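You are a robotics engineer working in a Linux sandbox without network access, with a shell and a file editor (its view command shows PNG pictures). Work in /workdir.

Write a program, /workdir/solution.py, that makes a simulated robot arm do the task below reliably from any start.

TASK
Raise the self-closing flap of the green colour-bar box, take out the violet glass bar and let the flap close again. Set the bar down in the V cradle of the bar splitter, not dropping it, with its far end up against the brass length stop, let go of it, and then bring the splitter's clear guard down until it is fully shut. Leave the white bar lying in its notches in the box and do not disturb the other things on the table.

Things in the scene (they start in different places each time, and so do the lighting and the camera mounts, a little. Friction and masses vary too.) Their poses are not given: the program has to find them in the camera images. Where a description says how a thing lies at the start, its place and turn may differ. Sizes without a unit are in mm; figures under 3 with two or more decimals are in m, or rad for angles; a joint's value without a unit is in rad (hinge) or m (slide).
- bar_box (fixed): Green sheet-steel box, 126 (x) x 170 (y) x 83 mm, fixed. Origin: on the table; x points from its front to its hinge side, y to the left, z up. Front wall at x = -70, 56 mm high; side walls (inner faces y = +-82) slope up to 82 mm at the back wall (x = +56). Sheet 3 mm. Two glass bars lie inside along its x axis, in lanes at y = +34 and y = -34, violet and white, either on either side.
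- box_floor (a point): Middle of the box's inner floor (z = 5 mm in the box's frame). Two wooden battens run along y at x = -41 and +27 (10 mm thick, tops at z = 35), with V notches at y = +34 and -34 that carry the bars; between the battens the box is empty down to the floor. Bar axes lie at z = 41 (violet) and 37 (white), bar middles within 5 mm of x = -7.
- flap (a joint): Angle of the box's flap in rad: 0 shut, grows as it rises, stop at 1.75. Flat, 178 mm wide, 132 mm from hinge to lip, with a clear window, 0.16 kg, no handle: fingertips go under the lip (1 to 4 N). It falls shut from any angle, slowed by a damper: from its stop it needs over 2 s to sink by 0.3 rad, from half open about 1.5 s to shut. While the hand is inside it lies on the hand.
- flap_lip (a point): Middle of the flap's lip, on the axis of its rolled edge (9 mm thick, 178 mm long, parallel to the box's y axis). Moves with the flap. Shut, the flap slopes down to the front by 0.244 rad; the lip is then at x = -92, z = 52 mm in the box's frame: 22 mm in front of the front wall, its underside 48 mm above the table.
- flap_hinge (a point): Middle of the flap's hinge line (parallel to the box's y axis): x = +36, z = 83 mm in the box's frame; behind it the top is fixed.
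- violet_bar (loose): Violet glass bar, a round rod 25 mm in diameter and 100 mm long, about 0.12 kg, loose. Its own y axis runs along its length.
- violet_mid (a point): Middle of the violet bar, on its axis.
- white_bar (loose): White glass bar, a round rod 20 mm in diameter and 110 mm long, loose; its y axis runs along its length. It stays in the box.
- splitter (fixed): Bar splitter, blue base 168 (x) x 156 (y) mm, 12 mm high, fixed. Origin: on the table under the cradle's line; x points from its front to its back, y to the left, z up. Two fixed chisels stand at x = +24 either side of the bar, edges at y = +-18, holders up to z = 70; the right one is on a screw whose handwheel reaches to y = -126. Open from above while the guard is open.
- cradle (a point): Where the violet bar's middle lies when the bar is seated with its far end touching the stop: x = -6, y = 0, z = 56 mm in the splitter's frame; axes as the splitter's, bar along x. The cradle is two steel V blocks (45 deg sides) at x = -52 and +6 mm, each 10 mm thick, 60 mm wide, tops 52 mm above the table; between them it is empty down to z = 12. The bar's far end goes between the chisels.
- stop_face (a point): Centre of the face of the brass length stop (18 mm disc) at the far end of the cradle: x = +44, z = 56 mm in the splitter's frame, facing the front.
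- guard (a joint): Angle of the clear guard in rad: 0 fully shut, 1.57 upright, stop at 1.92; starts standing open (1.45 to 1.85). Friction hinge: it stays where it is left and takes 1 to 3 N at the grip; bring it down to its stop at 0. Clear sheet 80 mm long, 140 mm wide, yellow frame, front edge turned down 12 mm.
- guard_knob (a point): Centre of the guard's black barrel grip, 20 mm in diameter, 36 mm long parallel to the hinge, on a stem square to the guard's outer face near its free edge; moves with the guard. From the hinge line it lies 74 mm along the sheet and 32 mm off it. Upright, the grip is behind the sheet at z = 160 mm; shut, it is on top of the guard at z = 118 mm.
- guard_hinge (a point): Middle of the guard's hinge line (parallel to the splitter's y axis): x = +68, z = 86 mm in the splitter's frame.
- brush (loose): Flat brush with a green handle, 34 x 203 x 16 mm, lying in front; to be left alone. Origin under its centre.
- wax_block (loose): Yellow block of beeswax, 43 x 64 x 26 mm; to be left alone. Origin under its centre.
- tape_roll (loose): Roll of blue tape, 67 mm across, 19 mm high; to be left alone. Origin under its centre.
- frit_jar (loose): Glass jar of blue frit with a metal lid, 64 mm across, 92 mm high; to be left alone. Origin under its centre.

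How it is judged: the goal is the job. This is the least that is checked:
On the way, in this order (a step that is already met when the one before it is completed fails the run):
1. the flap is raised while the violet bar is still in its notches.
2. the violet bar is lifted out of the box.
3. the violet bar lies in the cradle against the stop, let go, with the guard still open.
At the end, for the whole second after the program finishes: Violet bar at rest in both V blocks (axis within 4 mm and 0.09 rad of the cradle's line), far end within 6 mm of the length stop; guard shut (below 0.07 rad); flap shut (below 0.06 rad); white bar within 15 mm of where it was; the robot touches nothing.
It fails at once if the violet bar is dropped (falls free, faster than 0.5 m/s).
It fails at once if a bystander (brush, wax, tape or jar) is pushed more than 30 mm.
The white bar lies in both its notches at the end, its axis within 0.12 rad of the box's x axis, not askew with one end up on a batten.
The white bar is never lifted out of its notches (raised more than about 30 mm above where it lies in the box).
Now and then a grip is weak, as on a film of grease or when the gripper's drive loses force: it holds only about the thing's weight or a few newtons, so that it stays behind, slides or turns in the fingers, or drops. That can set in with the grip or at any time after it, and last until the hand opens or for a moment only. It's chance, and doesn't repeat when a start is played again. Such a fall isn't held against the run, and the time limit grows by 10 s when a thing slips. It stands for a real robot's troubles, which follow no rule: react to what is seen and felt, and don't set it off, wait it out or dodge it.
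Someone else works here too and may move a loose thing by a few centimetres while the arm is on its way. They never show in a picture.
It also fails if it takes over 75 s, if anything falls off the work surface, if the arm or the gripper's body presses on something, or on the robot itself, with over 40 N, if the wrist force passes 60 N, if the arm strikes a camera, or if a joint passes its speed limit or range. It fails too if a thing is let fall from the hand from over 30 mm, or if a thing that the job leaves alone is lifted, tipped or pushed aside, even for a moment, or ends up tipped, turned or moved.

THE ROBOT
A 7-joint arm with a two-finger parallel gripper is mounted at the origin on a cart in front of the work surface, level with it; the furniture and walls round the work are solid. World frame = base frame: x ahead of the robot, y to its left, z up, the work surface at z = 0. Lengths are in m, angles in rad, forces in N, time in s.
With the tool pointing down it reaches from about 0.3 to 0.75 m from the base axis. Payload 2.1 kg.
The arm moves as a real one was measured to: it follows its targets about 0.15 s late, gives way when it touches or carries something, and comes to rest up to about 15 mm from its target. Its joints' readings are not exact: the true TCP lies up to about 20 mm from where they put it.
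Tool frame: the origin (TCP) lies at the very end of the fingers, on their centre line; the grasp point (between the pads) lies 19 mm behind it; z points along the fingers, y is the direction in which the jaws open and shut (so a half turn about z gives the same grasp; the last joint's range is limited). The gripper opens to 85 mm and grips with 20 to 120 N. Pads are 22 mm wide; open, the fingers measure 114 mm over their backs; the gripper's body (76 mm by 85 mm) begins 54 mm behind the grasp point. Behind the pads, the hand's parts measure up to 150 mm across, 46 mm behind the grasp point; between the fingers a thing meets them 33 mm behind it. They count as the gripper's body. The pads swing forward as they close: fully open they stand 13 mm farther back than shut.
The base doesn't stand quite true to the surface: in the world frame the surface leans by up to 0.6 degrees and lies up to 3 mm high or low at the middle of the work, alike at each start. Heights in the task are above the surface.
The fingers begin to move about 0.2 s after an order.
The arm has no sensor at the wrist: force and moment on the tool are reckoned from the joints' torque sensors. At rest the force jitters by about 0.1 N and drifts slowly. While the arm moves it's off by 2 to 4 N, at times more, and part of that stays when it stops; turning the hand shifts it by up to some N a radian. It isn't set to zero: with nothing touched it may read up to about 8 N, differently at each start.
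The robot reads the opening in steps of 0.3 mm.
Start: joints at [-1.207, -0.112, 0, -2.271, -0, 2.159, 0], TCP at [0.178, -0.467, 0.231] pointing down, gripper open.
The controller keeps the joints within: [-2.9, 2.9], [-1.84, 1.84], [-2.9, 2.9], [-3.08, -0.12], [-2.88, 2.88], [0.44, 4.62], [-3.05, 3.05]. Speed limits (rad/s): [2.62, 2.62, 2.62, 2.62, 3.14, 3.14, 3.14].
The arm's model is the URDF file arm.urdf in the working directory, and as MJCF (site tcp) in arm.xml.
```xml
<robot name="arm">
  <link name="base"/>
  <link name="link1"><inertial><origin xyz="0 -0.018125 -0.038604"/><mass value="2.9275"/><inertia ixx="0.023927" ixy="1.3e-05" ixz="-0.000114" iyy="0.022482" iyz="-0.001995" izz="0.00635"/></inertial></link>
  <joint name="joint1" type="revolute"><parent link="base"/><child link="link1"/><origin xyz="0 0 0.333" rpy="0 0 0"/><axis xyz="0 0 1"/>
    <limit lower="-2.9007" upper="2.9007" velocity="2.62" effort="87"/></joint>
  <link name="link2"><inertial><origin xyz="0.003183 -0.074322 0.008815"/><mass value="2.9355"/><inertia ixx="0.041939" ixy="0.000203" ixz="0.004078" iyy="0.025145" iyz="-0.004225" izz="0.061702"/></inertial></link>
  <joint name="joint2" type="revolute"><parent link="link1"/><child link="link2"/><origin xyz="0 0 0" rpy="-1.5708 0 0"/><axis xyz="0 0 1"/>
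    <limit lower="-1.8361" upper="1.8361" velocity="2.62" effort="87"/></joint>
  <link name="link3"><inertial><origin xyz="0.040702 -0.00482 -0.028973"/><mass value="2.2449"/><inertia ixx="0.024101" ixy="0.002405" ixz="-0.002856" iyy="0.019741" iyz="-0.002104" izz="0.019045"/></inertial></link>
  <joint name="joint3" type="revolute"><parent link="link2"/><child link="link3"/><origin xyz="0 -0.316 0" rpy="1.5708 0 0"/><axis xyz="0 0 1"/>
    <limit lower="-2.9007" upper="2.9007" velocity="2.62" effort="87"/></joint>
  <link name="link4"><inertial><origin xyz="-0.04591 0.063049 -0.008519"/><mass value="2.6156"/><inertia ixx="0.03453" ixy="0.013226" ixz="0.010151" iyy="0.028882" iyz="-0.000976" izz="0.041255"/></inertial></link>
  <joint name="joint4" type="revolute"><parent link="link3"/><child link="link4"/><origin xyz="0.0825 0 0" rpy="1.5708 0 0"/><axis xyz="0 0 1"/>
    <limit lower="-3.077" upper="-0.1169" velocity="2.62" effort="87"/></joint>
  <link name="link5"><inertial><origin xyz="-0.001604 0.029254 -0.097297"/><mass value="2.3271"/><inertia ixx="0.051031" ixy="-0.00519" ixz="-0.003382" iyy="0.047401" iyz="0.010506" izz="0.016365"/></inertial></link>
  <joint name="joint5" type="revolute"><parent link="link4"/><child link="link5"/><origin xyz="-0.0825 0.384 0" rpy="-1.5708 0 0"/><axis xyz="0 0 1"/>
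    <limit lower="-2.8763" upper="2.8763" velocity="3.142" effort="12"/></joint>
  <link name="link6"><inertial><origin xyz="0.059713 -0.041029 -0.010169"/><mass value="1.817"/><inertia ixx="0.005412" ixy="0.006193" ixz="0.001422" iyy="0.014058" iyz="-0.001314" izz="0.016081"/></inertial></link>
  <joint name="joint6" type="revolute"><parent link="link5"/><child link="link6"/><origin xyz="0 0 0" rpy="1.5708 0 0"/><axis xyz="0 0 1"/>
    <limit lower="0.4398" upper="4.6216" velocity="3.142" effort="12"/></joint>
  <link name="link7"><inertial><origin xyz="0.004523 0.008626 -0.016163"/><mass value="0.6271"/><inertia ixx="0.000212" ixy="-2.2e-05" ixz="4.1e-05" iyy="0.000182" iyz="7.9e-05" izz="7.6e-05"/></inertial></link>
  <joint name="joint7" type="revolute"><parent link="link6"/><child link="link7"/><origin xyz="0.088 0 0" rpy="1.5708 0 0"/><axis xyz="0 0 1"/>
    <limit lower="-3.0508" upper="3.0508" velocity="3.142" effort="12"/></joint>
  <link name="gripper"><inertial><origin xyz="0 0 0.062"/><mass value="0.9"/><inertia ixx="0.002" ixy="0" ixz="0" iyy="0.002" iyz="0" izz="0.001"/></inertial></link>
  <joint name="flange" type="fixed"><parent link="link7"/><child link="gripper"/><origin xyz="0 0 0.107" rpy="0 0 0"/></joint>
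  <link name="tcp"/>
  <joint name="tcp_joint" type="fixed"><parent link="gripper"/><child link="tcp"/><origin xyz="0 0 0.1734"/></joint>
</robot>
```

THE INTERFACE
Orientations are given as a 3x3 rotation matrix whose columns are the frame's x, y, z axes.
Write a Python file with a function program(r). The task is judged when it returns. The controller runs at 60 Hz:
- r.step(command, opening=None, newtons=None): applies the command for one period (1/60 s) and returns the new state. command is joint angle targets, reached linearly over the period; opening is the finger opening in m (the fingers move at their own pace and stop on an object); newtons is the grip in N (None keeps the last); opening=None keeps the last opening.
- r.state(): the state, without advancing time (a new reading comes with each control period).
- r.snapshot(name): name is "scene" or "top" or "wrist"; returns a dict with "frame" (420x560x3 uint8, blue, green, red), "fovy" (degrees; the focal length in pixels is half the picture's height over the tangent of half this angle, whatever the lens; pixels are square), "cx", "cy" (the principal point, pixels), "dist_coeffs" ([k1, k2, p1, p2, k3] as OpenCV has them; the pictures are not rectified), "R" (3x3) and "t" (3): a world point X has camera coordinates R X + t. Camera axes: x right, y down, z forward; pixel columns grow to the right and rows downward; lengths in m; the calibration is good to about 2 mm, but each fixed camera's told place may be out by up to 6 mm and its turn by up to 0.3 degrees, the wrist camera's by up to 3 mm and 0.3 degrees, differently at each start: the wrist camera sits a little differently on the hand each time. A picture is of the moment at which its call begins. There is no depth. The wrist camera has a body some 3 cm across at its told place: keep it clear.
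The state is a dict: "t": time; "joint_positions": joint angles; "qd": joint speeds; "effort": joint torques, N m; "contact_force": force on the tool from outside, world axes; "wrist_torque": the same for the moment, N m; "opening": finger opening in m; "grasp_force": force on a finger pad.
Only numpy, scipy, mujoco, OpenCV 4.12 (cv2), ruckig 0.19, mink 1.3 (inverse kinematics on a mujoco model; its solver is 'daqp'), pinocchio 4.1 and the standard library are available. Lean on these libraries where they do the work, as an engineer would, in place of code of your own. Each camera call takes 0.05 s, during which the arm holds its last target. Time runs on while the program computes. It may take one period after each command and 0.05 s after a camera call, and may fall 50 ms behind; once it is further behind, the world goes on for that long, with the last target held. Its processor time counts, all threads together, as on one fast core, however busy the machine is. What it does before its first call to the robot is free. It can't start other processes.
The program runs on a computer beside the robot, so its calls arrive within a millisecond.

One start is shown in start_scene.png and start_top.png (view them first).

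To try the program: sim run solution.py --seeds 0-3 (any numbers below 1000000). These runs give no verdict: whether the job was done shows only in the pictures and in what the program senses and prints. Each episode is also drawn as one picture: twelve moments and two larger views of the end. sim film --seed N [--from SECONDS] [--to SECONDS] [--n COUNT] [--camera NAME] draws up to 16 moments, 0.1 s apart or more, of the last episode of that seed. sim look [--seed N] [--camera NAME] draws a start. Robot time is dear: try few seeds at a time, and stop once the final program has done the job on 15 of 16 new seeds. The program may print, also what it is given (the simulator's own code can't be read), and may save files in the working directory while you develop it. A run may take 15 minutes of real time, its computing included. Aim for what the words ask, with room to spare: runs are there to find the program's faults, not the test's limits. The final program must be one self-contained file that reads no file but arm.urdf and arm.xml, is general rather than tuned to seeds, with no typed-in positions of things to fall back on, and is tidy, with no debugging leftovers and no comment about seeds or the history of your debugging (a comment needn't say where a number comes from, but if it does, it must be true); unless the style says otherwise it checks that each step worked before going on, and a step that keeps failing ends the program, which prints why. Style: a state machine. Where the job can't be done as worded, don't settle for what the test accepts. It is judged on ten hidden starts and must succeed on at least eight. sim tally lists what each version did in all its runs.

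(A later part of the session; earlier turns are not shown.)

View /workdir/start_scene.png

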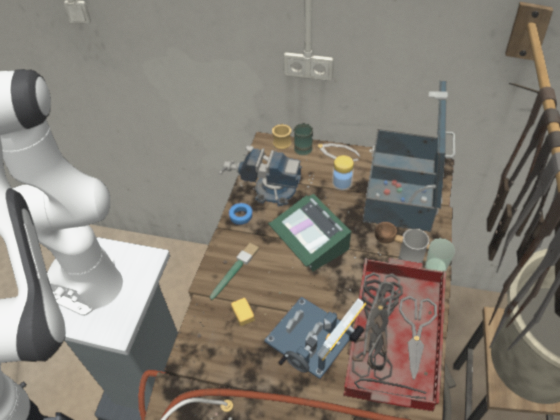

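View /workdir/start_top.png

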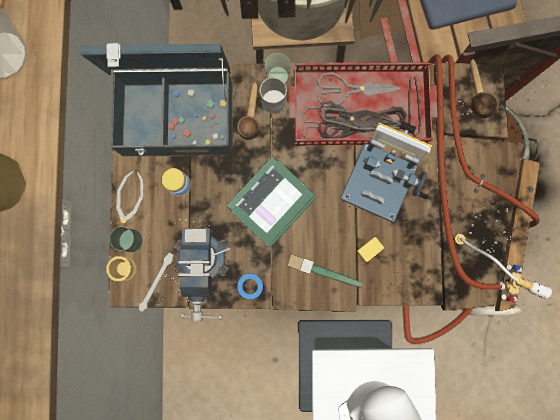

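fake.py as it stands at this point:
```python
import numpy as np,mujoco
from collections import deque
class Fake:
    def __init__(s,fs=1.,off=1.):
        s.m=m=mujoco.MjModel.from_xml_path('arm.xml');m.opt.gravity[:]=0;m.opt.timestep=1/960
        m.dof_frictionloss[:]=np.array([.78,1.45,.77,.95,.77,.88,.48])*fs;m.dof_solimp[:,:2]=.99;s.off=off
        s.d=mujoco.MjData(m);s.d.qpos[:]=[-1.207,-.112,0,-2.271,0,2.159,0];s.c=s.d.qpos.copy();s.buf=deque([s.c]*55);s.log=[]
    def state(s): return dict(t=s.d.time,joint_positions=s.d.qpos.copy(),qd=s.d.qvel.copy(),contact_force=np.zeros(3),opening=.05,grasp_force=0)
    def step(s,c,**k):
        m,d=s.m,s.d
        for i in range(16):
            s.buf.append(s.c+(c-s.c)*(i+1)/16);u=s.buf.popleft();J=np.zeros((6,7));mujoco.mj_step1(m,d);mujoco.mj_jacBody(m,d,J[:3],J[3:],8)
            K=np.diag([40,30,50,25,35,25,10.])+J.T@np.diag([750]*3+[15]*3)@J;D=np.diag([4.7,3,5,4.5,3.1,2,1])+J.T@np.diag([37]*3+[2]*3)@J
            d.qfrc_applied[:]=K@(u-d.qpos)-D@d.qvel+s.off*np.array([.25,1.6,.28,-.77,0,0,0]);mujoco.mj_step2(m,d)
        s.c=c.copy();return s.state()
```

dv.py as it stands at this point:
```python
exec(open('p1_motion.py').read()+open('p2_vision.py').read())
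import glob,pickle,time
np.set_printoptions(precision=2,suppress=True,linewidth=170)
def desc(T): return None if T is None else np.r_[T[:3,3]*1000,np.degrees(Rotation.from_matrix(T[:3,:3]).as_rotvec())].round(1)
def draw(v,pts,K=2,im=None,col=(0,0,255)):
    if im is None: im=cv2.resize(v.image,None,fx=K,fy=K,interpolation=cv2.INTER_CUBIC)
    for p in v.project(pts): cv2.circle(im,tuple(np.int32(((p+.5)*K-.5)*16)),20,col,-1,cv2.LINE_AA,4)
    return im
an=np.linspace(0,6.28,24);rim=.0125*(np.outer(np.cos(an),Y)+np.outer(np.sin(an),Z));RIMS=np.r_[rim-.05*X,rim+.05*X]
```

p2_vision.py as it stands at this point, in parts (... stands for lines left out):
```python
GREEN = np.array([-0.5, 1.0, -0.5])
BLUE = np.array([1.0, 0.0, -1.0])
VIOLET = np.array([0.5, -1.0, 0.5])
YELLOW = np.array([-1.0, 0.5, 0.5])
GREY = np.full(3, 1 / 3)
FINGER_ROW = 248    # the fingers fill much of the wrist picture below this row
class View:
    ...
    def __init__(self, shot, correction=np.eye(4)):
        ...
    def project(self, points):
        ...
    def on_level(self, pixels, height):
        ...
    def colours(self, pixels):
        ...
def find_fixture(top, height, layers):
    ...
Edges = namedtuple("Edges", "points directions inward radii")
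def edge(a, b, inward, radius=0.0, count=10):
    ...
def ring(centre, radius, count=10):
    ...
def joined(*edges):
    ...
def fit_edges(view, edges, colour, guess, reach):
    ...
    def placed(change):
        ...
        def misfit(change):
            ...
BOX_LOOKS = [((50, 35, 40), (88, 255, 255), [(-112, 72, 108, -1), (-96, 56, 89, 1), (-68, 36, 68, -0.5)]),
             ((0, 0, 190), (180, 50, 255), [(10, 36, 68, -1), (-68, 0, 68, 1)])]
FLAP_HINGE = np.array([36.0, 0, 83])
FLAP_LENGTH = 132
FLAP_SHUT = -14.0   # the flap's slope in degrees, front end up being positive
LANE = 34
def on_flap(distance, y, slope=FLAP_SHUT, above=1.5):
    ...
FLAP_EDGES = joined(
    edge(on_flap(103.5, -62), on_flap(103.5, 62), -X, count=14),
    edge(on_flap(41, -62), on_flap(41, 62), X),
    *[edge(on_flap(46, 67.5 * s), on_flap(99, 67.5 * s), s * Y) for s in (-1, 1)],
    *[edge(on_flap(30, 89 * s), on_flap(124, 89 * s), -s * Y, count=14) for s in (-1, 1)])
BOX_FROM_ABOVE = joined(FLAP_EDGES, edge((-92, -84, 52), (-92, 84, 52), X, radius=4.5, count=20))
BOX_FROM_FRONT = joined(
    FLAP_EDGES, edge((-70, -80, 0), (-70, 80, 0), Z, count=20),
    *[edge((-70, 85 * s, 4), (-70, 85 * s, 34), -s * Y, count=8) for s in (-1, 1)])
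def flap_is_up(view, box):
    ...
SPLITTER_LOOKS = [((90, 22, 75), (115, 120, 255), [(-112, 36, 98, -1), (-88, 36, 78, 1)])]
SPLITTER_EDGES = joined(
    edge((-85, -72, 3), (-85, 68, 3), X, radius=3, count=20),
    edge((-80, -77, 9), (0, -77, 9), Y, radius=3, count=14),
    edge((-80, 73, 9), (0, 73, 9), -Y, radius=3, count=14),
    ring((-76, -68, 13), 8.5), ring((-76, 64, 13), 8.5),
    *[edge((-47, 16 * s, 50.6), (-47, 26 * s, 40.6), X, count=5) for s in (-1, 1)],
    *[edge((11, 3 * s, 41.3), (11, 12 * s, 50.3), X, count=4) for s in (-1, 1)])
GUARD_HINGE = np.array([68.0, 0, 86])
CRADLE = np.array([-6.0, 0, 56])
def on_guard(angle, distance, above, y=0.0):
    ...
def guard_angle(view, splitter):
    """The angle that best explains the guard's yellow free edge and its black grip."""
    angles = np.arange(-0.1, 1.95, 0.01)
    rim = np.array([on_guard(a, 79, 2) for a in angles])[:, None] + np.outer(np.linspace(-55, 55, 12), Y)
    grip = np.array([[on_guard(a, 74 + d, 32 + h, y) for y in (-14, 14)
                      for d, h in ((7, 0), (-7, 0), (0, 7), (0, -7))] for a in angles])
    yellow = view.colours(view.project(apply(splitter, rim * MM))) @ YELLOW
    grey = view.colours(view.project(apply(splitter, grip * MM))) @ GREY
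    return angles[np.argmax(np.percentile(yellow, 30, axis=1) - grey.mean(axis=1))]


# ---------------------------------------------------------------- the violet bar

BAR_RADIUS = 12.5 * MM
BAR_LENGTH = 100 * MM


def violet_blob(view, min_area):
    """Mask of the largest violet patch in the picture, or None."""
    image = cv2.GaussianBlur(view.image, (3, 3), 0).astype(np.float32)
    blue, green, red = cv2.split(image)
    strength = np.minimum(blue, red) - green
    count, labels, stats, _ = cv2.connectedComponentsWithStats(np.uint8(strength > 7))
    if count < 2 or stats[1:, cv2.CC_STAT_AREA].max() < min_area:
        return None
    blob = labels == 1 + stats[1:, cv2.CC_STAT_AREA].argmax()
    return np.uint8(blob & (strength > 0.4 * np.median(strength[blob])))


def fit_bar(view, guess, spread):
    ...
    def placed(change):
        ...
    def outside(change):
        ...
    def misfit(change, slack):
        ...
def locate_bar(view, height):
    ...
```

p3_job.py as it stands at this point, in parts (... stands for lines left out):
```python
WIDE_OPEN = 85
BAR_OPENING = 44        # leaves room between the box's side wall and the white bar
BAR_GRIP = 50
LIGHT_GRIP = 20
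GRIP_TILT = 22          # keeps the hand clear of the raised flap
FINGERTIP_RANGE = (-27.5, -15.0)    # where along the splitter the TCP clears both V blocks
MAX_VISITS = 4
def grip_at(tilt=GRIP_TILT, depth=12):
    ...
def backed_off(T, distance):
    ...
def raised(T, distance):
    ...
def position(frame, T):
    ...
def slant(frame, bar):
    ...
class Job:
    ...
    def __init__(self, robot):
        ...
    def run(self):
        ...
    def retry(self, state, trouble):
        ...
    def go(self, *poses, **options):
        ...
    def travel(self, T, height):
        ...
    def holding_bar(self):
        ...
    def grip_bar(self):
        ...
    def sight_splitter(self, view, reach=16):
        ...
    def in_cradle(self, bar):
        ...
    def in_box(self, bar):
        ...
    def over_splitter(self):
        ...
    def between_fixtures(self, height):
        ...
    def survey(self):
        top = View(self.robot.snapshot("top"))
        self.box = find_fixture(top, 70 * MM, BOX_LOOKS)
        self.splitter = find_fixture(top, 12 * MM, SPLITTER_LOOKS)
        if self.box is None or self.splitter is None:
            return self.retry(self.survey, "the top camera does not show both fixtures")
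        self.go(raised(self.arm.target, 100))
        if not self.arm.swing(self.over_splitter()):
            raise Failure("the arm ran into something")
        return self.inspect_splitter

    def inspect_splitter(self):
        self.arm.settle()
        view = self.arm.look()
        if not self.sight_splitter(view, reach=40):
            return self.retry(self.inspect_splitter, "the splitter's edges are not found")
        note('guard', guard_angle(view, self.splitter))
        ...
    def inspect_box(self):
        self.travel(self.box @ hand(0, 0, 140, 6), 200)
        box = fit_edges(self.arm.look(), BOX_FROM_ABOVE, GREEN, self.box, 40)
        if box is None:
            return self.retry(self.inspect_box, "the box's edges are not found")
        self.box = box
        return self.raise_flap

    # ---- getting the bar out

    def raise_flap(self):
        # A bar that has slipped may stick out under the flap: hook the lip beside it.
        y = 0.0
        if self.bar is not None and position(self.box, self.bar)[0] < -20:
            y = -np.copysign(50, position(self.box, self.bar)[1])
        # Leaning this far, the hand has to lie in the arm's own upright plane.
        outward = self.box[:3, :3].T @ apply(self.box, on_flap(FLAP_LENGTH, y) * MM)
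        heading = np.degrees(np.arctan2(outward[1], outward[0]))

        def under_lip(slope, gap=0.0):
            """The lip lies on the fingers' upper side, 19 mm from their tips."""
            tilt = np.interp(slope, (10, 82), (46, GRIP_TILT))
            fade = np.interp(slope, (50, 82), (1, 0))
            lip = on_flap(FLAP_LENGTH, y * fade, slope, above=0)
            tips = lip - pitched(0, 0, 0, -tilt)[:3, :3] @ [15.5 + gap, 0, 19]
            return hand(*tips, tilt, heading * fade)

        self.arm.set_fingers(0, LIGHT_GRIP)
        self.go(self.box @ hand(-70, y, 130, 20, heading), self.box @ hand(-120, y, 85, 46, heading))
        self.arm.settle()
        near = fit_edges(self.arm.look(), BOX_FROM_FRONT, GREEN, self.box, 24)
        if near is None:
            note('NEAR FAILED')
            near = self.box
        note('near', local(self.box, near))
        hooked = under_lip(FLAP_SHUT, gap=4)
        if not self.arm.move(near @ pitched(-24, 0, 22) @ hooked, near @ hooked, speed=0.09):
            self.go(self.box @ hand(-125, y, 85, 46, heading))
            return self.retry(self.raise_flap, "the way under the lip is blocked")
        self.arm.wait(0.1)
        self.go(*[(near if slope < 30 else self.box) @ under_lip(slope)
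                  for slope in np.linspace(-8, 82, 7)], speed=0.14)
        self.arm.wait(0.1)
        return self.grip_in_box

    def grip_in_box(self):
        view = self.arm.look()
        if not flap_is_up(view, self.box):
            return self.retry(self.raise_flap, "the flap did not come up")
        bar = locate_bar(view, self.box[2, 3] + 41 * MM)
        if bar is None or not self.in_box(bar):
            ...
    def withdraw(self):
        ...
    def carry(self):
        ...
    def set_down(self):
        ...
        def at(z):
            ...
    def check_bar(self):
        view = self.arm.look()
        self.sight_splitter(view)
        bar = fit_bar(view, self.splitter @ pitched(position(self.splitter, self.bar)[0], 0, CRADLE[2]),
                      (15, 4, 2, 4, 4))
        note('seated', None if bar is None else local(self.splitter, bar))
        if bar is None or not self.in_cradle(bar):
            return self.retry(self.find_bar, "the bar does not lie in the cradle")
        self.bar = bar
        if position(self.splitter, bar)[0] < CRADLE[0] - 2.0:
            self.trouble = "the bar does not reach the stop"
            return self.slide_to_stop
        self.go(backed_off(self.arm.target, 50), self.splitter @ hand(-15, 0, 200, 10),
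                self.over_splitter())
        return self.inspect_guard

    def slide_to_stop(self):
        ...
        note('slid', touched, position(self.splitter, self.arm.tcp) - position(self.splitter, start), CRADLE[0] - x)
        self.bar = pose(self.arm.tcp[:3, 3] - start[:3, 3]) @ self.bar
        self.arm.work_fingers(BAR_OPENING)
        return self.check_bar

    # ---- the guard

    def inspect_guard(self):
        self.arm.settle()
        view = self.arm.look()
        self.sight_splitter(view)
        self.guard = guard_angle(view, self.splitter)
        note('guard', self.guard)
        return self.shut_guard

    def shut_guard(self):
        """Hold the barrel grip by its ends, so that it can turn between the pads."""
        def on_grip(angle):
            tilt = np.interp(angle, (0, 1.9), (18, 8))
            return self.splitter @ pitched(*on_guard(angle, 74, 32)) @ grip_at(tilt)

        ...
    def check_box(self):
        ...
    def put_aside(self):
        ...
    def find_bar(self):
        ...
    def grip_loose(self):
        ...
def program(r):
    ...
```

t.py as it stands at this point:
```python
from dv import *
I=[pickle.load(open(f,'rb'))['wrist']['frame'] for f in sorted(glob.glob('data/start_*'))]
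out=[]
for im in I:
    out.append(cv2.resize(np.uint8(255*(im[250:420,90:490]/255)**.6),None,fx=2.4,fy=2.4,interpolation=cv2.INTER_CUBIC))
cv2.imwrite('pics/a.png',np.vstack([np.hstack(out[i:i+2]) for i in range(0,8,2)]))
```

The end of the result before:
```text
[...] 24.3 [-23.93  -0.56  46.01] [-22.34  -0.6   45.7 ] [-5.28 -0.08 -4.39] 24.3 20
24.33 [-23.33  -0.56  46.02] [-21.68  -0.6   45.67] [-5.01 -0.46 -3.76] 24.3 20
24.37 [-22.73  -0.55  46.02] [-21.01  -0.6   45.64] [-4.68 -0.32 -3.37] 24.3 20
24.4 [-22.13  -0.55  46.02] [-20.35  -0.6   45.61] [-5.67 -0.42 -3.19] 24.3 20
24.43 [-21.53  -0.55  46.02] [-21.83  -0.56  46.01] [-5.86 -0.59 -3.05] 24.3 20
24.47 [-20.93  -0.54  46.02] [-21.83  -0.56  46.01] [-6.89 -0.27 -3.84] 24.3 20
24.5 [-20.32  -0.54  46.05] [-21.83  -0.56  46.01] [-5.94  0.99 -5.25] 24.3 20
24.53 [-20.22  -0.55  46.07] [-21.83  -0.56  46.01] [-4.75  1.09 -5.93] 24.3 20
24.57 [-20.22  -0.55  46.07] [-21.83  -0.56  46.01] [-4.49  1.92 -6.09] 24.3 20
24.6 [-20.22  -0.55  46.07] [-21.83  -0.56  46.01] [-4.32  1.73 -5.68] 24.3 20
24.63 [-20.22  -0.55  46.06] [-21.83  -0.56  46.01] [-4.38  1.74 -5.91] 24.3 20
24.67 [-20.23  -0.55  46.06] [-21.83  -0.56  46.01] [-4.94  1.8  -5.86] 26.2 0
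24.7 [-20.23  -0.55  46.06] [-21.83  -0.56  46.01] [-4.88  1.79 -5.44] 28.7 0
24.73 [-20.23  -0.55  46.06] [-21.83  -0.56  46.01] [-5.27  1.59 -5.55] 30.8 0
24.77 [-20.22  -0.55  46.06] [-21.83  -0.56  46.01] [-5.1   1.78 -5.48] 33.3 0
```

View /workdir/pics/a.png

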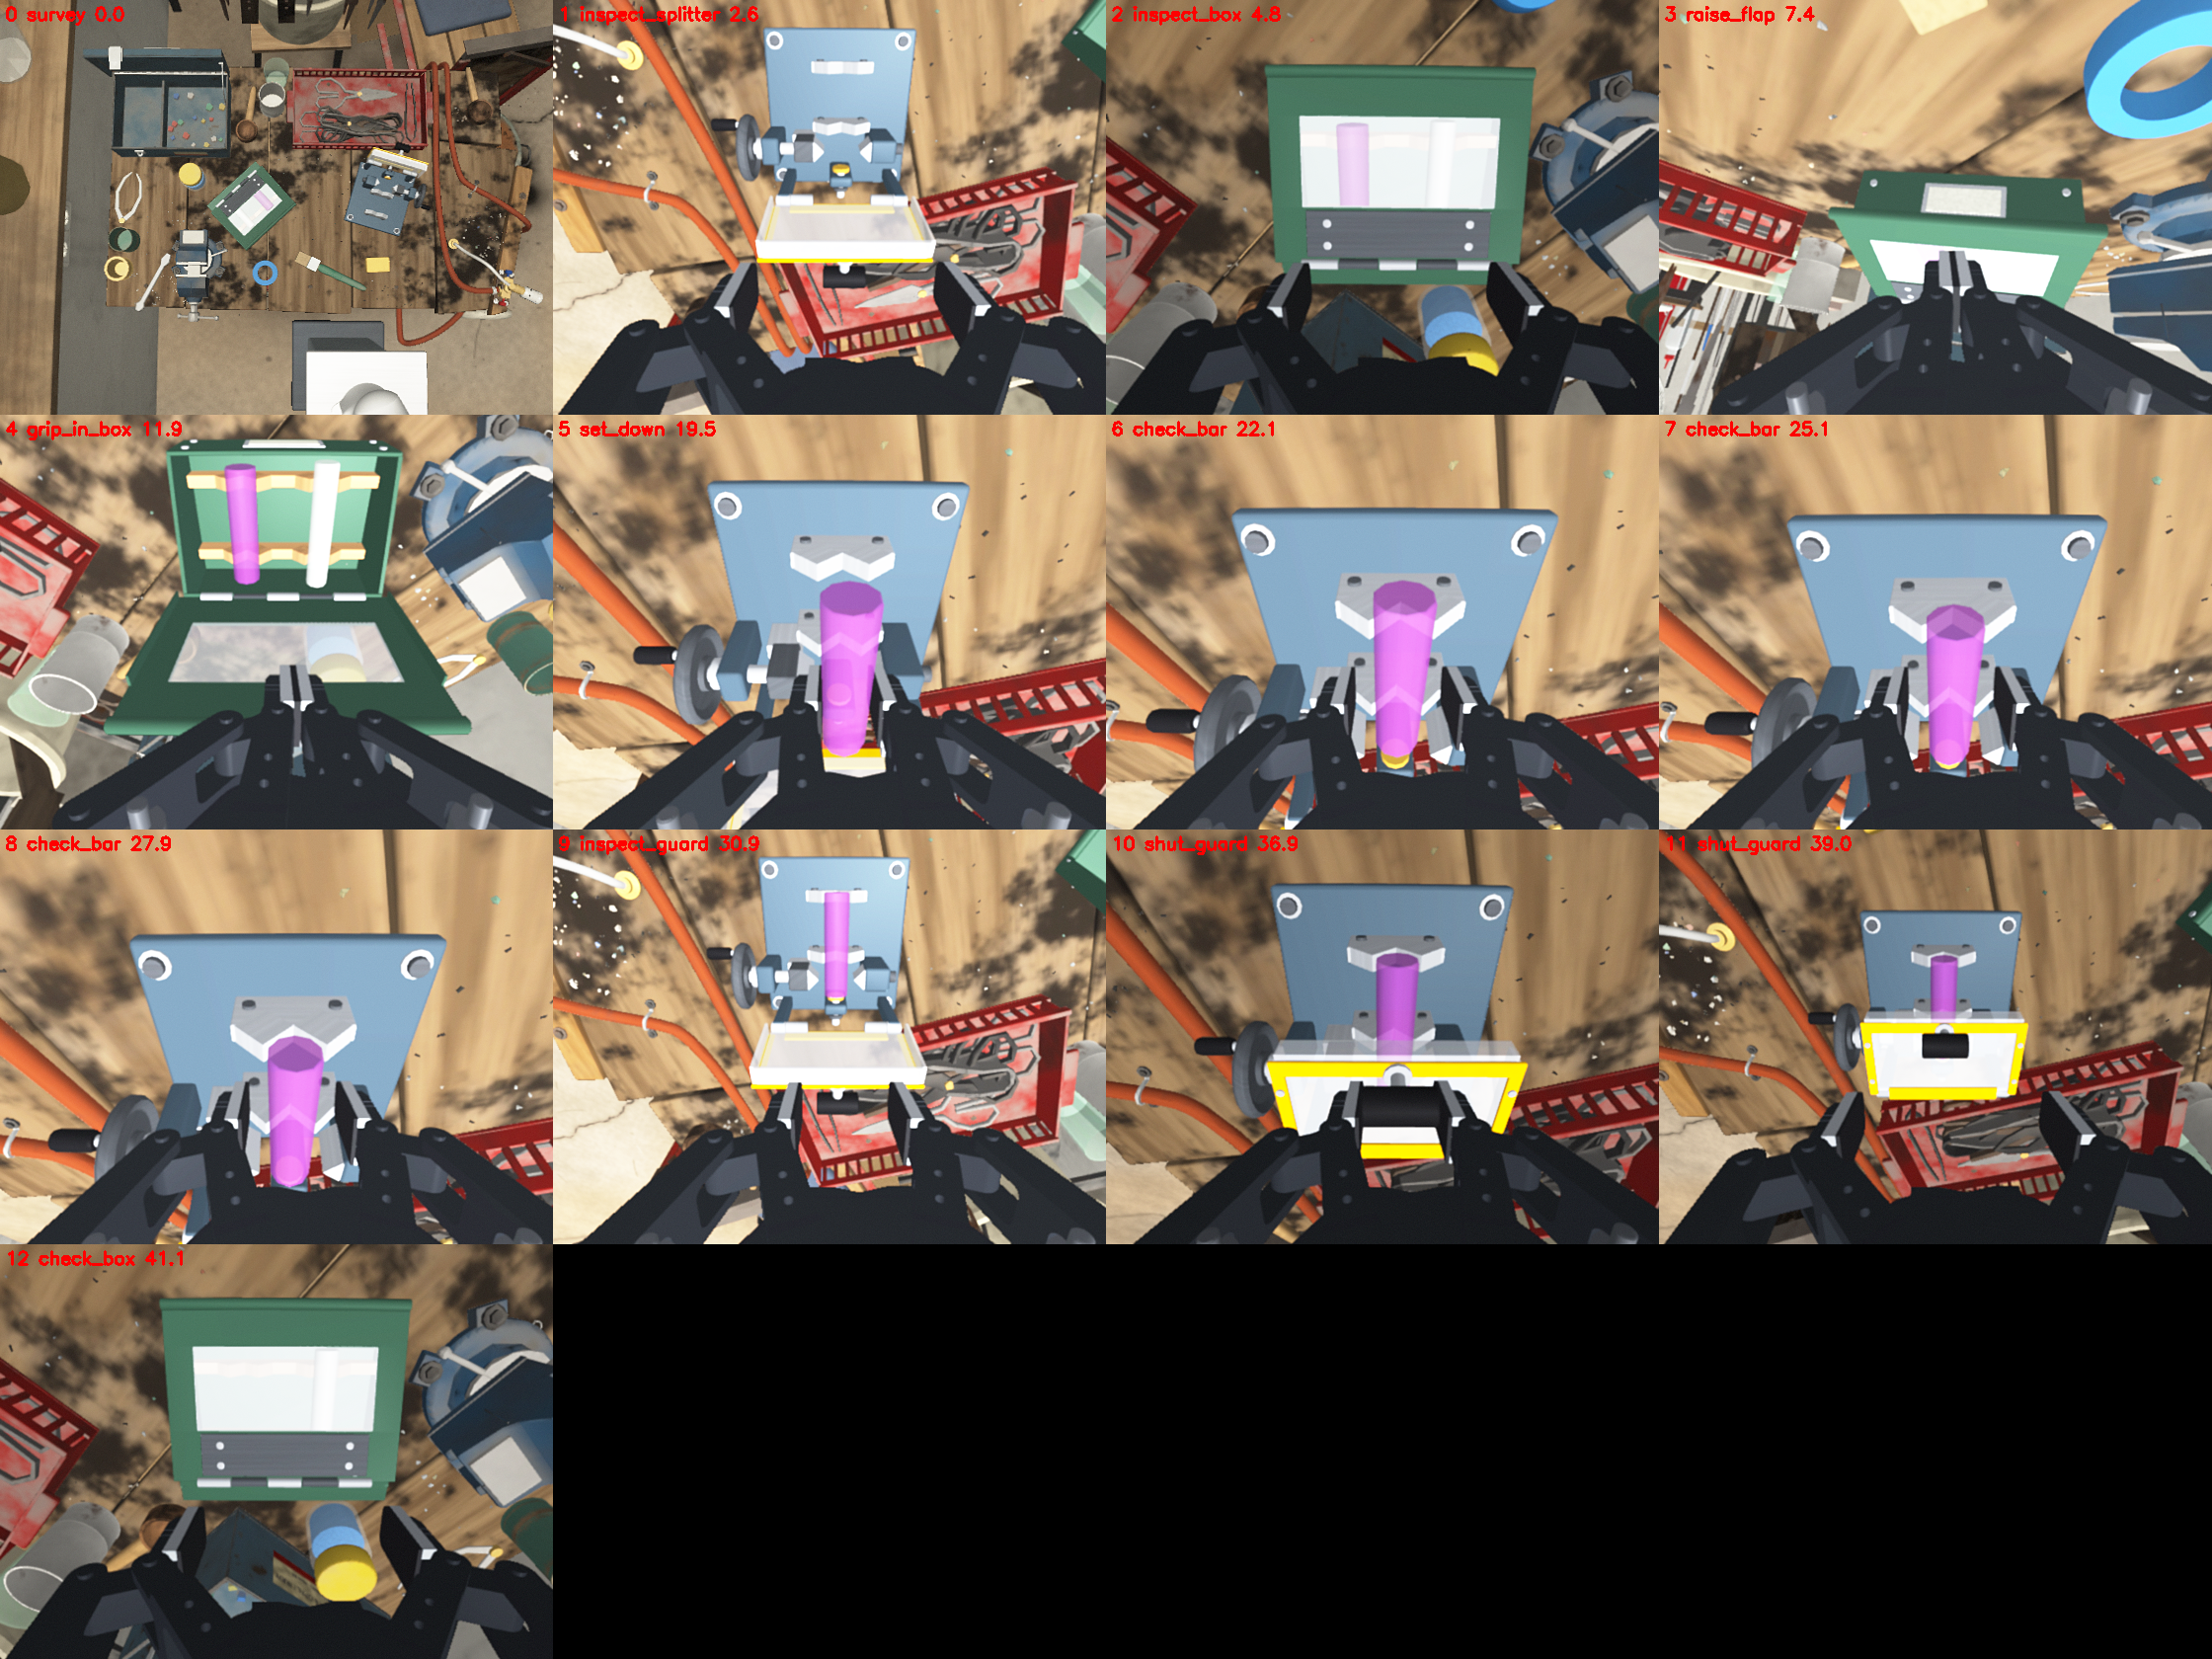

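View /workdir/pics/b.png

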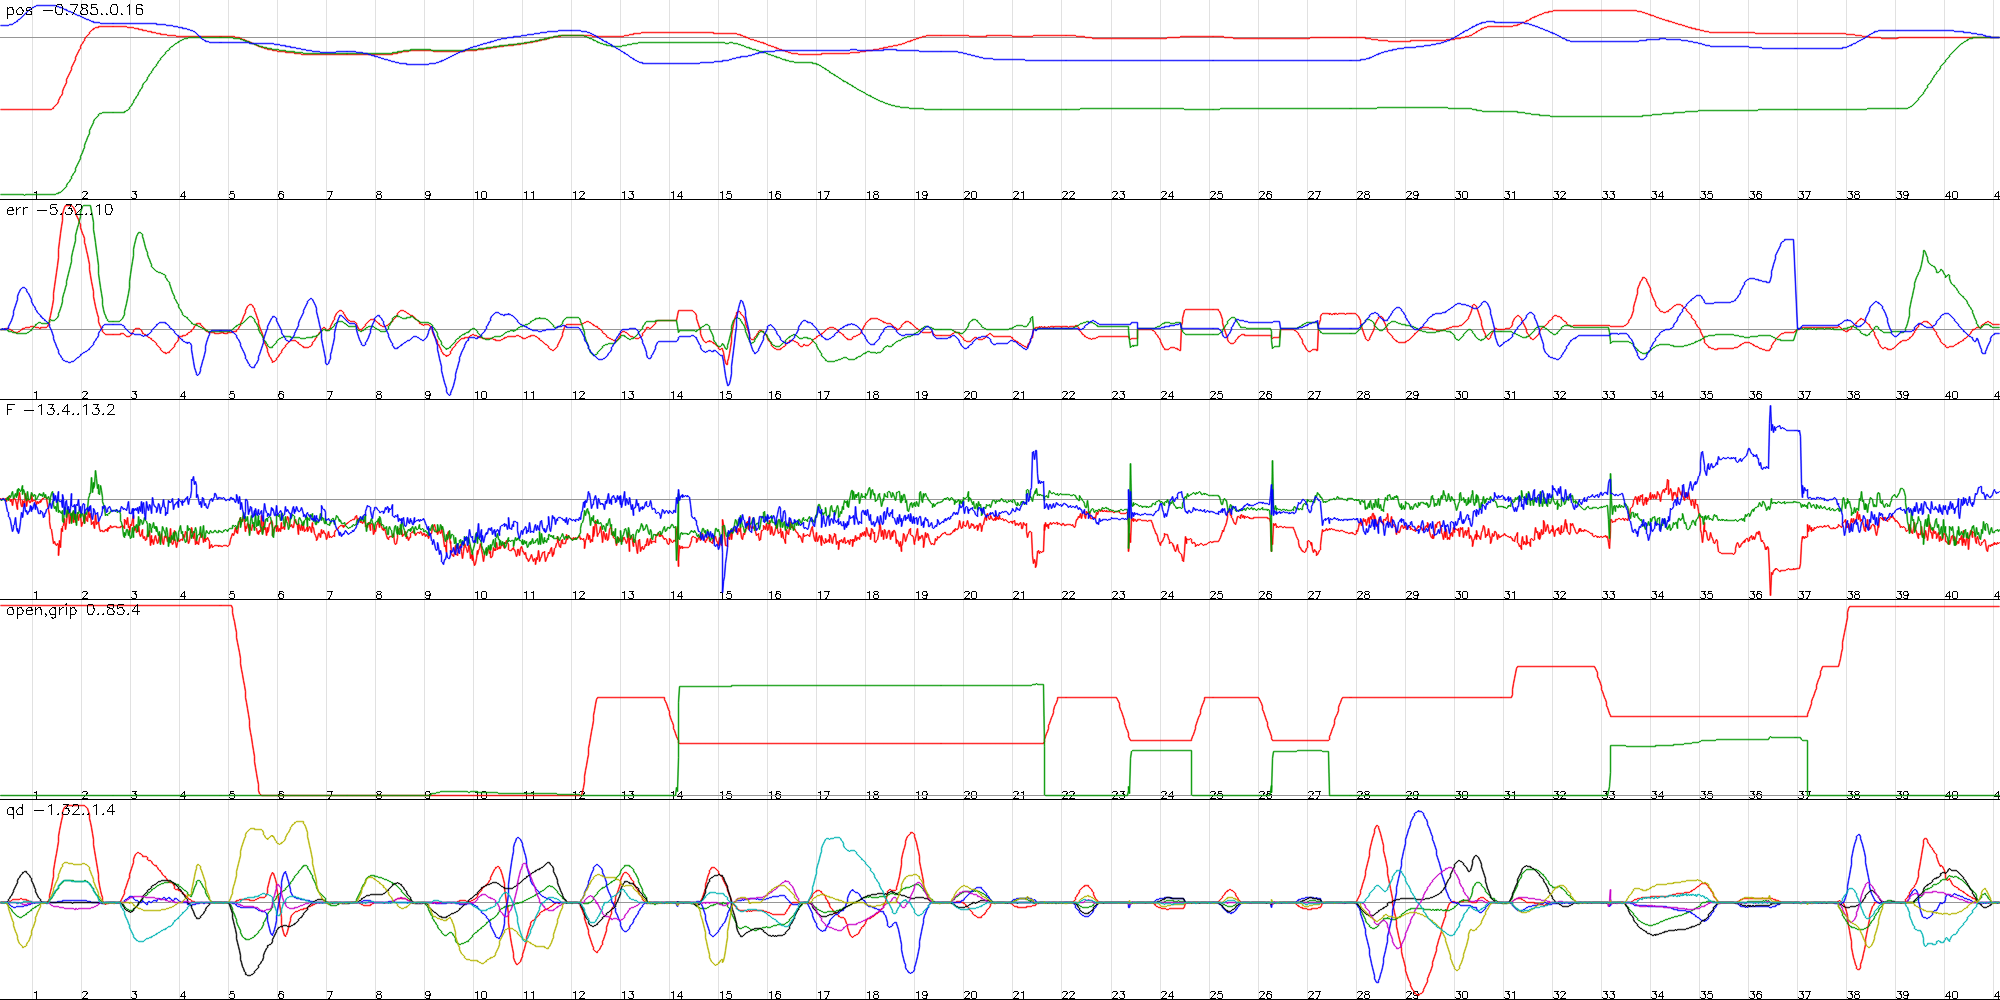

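```bash
cd /workdir; python3 - <<'E'
s=open('p2_vision.py').read()
s=s.replace("""    return np.uint8(blob & (strength > 0.4 * np.median(strength[blob])))
""","""    # The border is put halfway between the violet and whatever lies beside it.
    window = np.ones((5, 5), np.uint8)
    halfway = (cv2.dilate(strength, window) + cv2.erode(strength, window)) / 2
    blob = np.uint8(blob & (strength > 0.3 * np.median(strength[blob])))
    return cv2.erode(blob, window) | cv2.dilate(blob, window[:3, :3]) & (strength > halfway)
""")
s=s.replace("BAR_RADIUS = 12.5 * MM","BAR_RADIUS = 12.3 * MM      # of its slightly faceted outline")
s=s.replace("on_guard(a, 79, 2)","on_guard(a, 78, 2)").replace("((7, 0), (-7, 0), (0, 7), (0, -7))","((9, 0), (-9, 0), (0, 9), (0, -9))")
open('p2_vision.py','w').write(s)
E
cat > t.py <<'E'
from dv import *
from fake import Fake
a=Arm(Fake());ims=[]
def V(s):
    q=s['state']['joint_positions'];return View(s['shot'],a.fk(q)@np.linalg.inv(a.fk(q+a.JOINT_OFFSETS)))
for f in ('data/r_24032567.pkl','data/r_24019917.pkl'):
    d=pickle.load(open(f,'rb'))
    for s in d['shots'][1:]:
        v=V(s);n=s['name']
        if n=='grip_in_box': b=locate_bar(v,s['box'][2,3]+.041);print(n,desc(local(s['box'],b)));ims.append(draw(v,apply(b,RIMS)))
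        if n=='raise_flap': T=fit_edges(v,BOX_FROM_FRONT,GREEN,s['box'],24);ims.append(draw(v,apply(T,BOX_FROM_FRONT.points)));print(desc(s['box']),desc(T))
        if n in('check_bar','inspect_guard','shut_guard','inspect_splitter'):
            S=fit_edges(v,SPLITTER_EDGES,BLUE,s['splitter'],40);b=fit_bar(v,S@pitched(-10,0,56),(15,4,4,4,4));b2=fit_bar(v,S@pitched(-10,0,56),(15,4,.3,1,4));g=guard_angle(v,S)
            print(n,desc(S),b is not None and desc(local(S,b)),b2 is not None and desc(local(S,b2)),g)
            if n!='check_bar': ims.append(draw(v,apply(S,np.array([on_guard(g,80,2,y) for y in (-70,-35,0,35,70)]+[on_guard(g,74+10*np.cos(t),32+10*np.sin(t),y) for y in (-18,18) for t in an])*MM)))
ims=[i[:700,200:940] for i in ims[:6]]
cv2.imwrite('pics/a.png',np.vstack([np.hstack(ims[i:i+3]) for i in (0,3)]))
E
python3 t.py
```

View /workdir/pics/a.png

```text
inspect_splitter [568.7 -34.5   3.9   0.1   1.2 -16.1] False False 1.759999999999999
[546.6 327.7   6.1   0.    0.1  43.5] [545.9 326.8  10.3   0.9  -1.7  43.2]
grip_in_box [ -6.  -34.8  38.   -0.1  -1.1   0.1]
check_bar [567.9 -33.8   5.6  -0.1  -0.1 -16.2] [-20.7   0.5  54.6  -0.    0.2  -0.1] [-21.6   0.4  55.9  -0.    0.5  -0. ] 0.32999999999999974
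check_bar [567.9 -33.8   5.6  -0.2  -0.2 -16.2] [-11.4   0.3  54.7   0.    0.4  -0.1] [-12.3   0.3  55.9   0.    0.4  -0.1] 0.32999999999999974
check_bar [568.  -33.9   5.6  -0.2  -0.2 -16.2] [-4.5  0.3 54.8  0.   0.6 -0.1] [-5.4  0.3 55.9  0.   0.6 -0. ] 0.32999999999999974
inspect_guard [568.7 -34.4   3.6   0.1   1.2 -16.1] [-6.3  0.4 54.9 -0.  -0.2 -0.2] [-6.4  0.4 56.  -0.  -0.  -0.2] 1.759999999999999
shut_guard [568.1 -34.1   4.7   0.2   0.2 -16.1] [-4.8  0.8 54.2 -0.  -0.4 -0.2] [-5.4  0.7 56.   0.  -0.1 -0.2] 0.049999999999999906
shut_guard [569.  -34.8   4.8   0.3   0.1 -16.1] [-5.2  0.7 55.  -0.  -0.3 -0. ] [-5.5  0.7 56.  -0.  -0.  -0. ] 0.039999999999999925
inspect_splitter [593.9 -45.2   3.8   0.3   0.7 -26.5] False False 1.699999999999999
[590.4 264.1   5.3   0.    0.1  53.7] [589.4 263.8   9.9   1.   -1.6  53.3]
grip_in_box [ -6.  -34.6  38.7  -0.1  -0.1   0. ]
check_bar [592.8 -44.9   4.7   0.1  -0.1 -26.5] [-20.7   0.4  55.1  -0.    0.4  -0.1] [-21.2   0.4  55.9  -0.    0.5  -0. ] 0.31999999999999984
check_bar [593.  -45.    4.8   0.   -0.2 -26.5] [-20.4   0.4  54.8   0.    0.4  -0.1] [-21.3   0.4  55.9  -0.    0.5  -0.1] 0.2999999999999998
check_bar [593.  -45.    4.8  -0.   -0.2 -26.5] [-20.3   0.3  55.    0.    0.6  -0.1] [-21.    0.3  55.9   0.    0.6  -0. ] 0.2999999999999998
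check_bar [593.  -45.    4.8  -0.   -0.3 -26.5] [-20.2   0.3  55.    0.    0.5  -0.1] [-20.9   0.3  55.9   0.    0.6  -0. ] 0.2999999999999998
```

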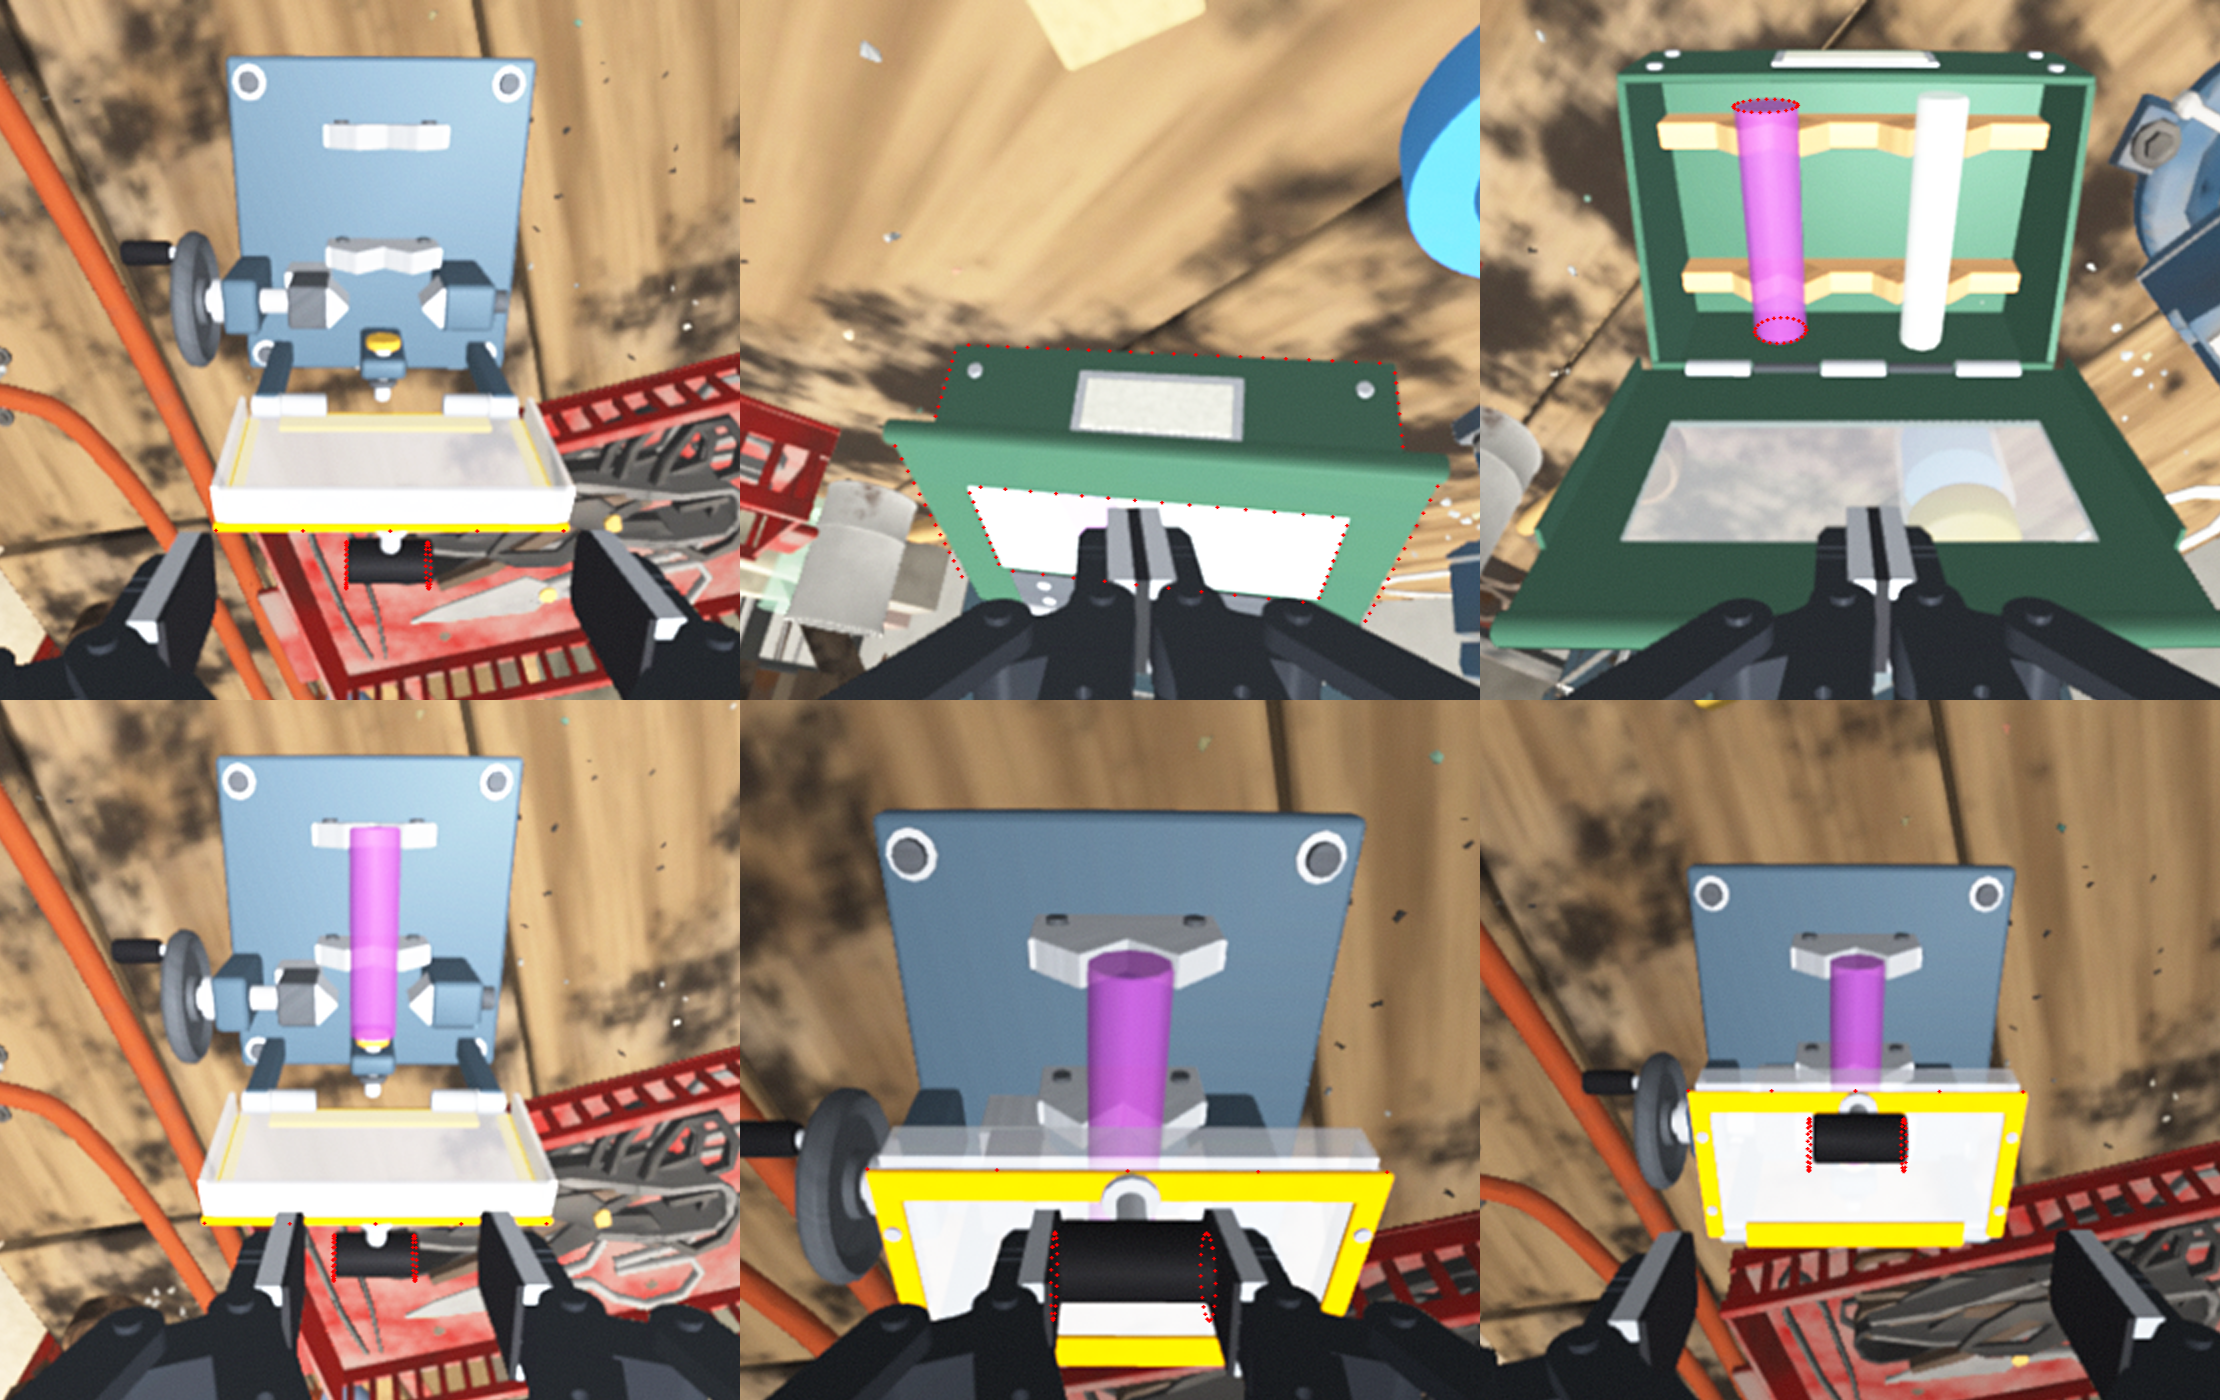

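```bash
cd /workdir; cat > t.py <<'E'
from dv import *
from fake import Fake
a=Arm(Fake())
def V(s):
    q=s['state']['joint_positions'];return View(s['shot'],a.fk(q)@np.linalg.inv(a.fk(q+a.JOINT_OFFSETS)))
D=[pickle.load(open(f,'rb')) for f in ('data/r_24032567.pkl','data/r_24019917.pkl')]
for ab in (0,1.5,3):
  for fr,bk in ((103,41),(104,41.5),(102,40)):
    o=lambda d,y:on_flap(d,y,above=ab)
    F=joined(edge(o(fr,-62),o(fr,62),-X,count=14),edge(o(bk,-62),o(bk,62),X),*[edge(o(46,67.5*s),o(99,67.5*s),s*Y) for s in (-1,1)],*[edge(o(30,89*s),o(124,89*s),-s*Y,count=14) for s in (-1,1)])
    A=joined(F,edge((-92,-84,52),(-92,84,52),X,radius=4.5,count=20));N=joined(F,edge((-70,-80,0),(-70,80,0),Z,count=20),*[edge((-70,85*s,4),(-70,85*s,34),-s*Y,count=8) for s in (-1,1)])
    for d in D:
        G=along(d['box'][:3,3],unit(d['box'][:3,0]*[1,1,0]));B=fit_edges(V(d['shots'][2]),A,GREEN,G,20);T=fit_edges(V(d['shots'][3]),N,GREEN,G,20)
        print(ab,fr,desc(local(G,B)),T is not None and desc(local(G,T)),desc(local(B,locate_bar(V(d['shots'][4]),.045))))
E
python3 t.py
```

```text
0 103 [ 0.2  0.   1.7  0.1 -0.5  0. ] [-2.3 -0.2  3.   0.1 -0.2 -0.2] [ -5.9 -34.8  36.3  -0.1  -0.7   0.1]
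0 103 [ 0.2  0.   1.7  0.1 -0.4  0. ] [-2.3  1.   4.4  0.2 -0.8  0.2] [ -5.9 -34.6  37.   -0.1   0.3   0. ]
0 104 [ 0.1 -0.   1.6  0.   0.1 -0. ] [-2.3 -0.3  2.8 -0.   0.1 -0.4] [ -6.1 -34.8  36.3  -0.   -1.2   0.1]
0 104 [ 0.1 -0.   1.6  0.1  0.1 -0. ] [-2.6  1.1  3.9  0.2 -0.2  0.3] [ -6.1 -34.6  37.1  -0.1  -0.2   0. ]
0 102 [ 0.3  0.3  1.8  0.4 -1.3  0.1] [-2.2 -0.1  3.1  0.3 -0.3 -0.1] [ -5.6 -34.9  36.5  -0.4   0.1  -0. ]
0 102 [ 0.4  0.   1.7  0.1 -1.1  0. ] [-2.   1.1  5.8  0.3 -2.2  0.3] [ -5.7 -34.6  37.1  -0.1   1.    0. ]
1.5 103 [ 0.1 -0.   0.1  0.1 -0.2 -0. ] [-1.1 -0.1  4.8  0.2 -2.4 -0.3] [ -5.9 -34.8  37.8  -0.1  -1.    0.1]
1.5 103 [ 0.1  0.   0.1  0.1 -0.1  0. ] [-0.7  0.5  5.1  0.1 -2.4 -0.4] [ -5.9 -34.6  38.6  -0.1   0.    0. ]
1.5 104 [-0.  -0.1  0.1 -0.   0.3  0. ] [-1.4 -0.2  3.2  0.2 -0.9 -0.3] [ -6.1 -34.8  37.7   0.   -1.5   0.1]
1.5 104 [-0.2  0.  -0.   0.1  0.5 -0. ] [-1.   0.5  3.9  0.1 -1.2 -0.4] [ -6.1 -34.6  38.7  -0.1  -0.6   0. ]
1.5 102 [ 0.7  0.1  0.4  0.2 -1.3  0. ] [-0.6 -0.2  6.4  0.1 -4.  -0.4] [ -5.8 -34.8  37.7  -0.2   0.1   0.1]
1.5 102 [ 0.5 -0.   0.3  0.1 -1.   0. ] [-1.4  0.6  3.1  0.1 -0.3 -0.4] [ -5.8 -34.6  38.5  -0.1   0.9   0. ]
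3 103 [-0.  -0.  -1.4  0.   0.1  0. ] [ 0.1 -0.4  7.1 -0.1 -5.1 -0.7] [ -6.  -34.8  39.3  -0.   -1.3   0.1]
3 103 [-0.1  0.1 -1.5  0.1  0.1  0. ] [ 1.   0.4  6.8  0.1 -4.7 -0.6] [ -6.  -34.6  40.1  -0.1  -0.2   0. ]
3 104 [-0.7 -0.  -1.7  0.   1.  -0. ] [-0.1 -0.4  6.  -0.  -4.  -0.6] [ -6.  -34.8  39.4  -0.   -2.2   0.1]
3 104 [-0.7  0.1 -1.8  0.2  1.1 -0. ] [ 0.7  0.3  5.1  0.1 -3.2 -0.7] [ -6.1 -34.6  40.4  -0.2  -1.2   0. ]
3 102 [ 0.3  0.1 -1.3  0.1 -0.7 -0. ] [ 0.5 -0.3  8.5  0.  -6.5 -0.5] [ -5.8 -34.8  39.3  -0.1  -0.4   0.1]
3 102 [ 0.3 -0.  -1.3  0.1 -0.7  0. ] [-0.5  0.2  2.1  0.1 -0.1 -0.8] [ -5.8 -34.6  40.   -0.1   0.6   0. ]
```

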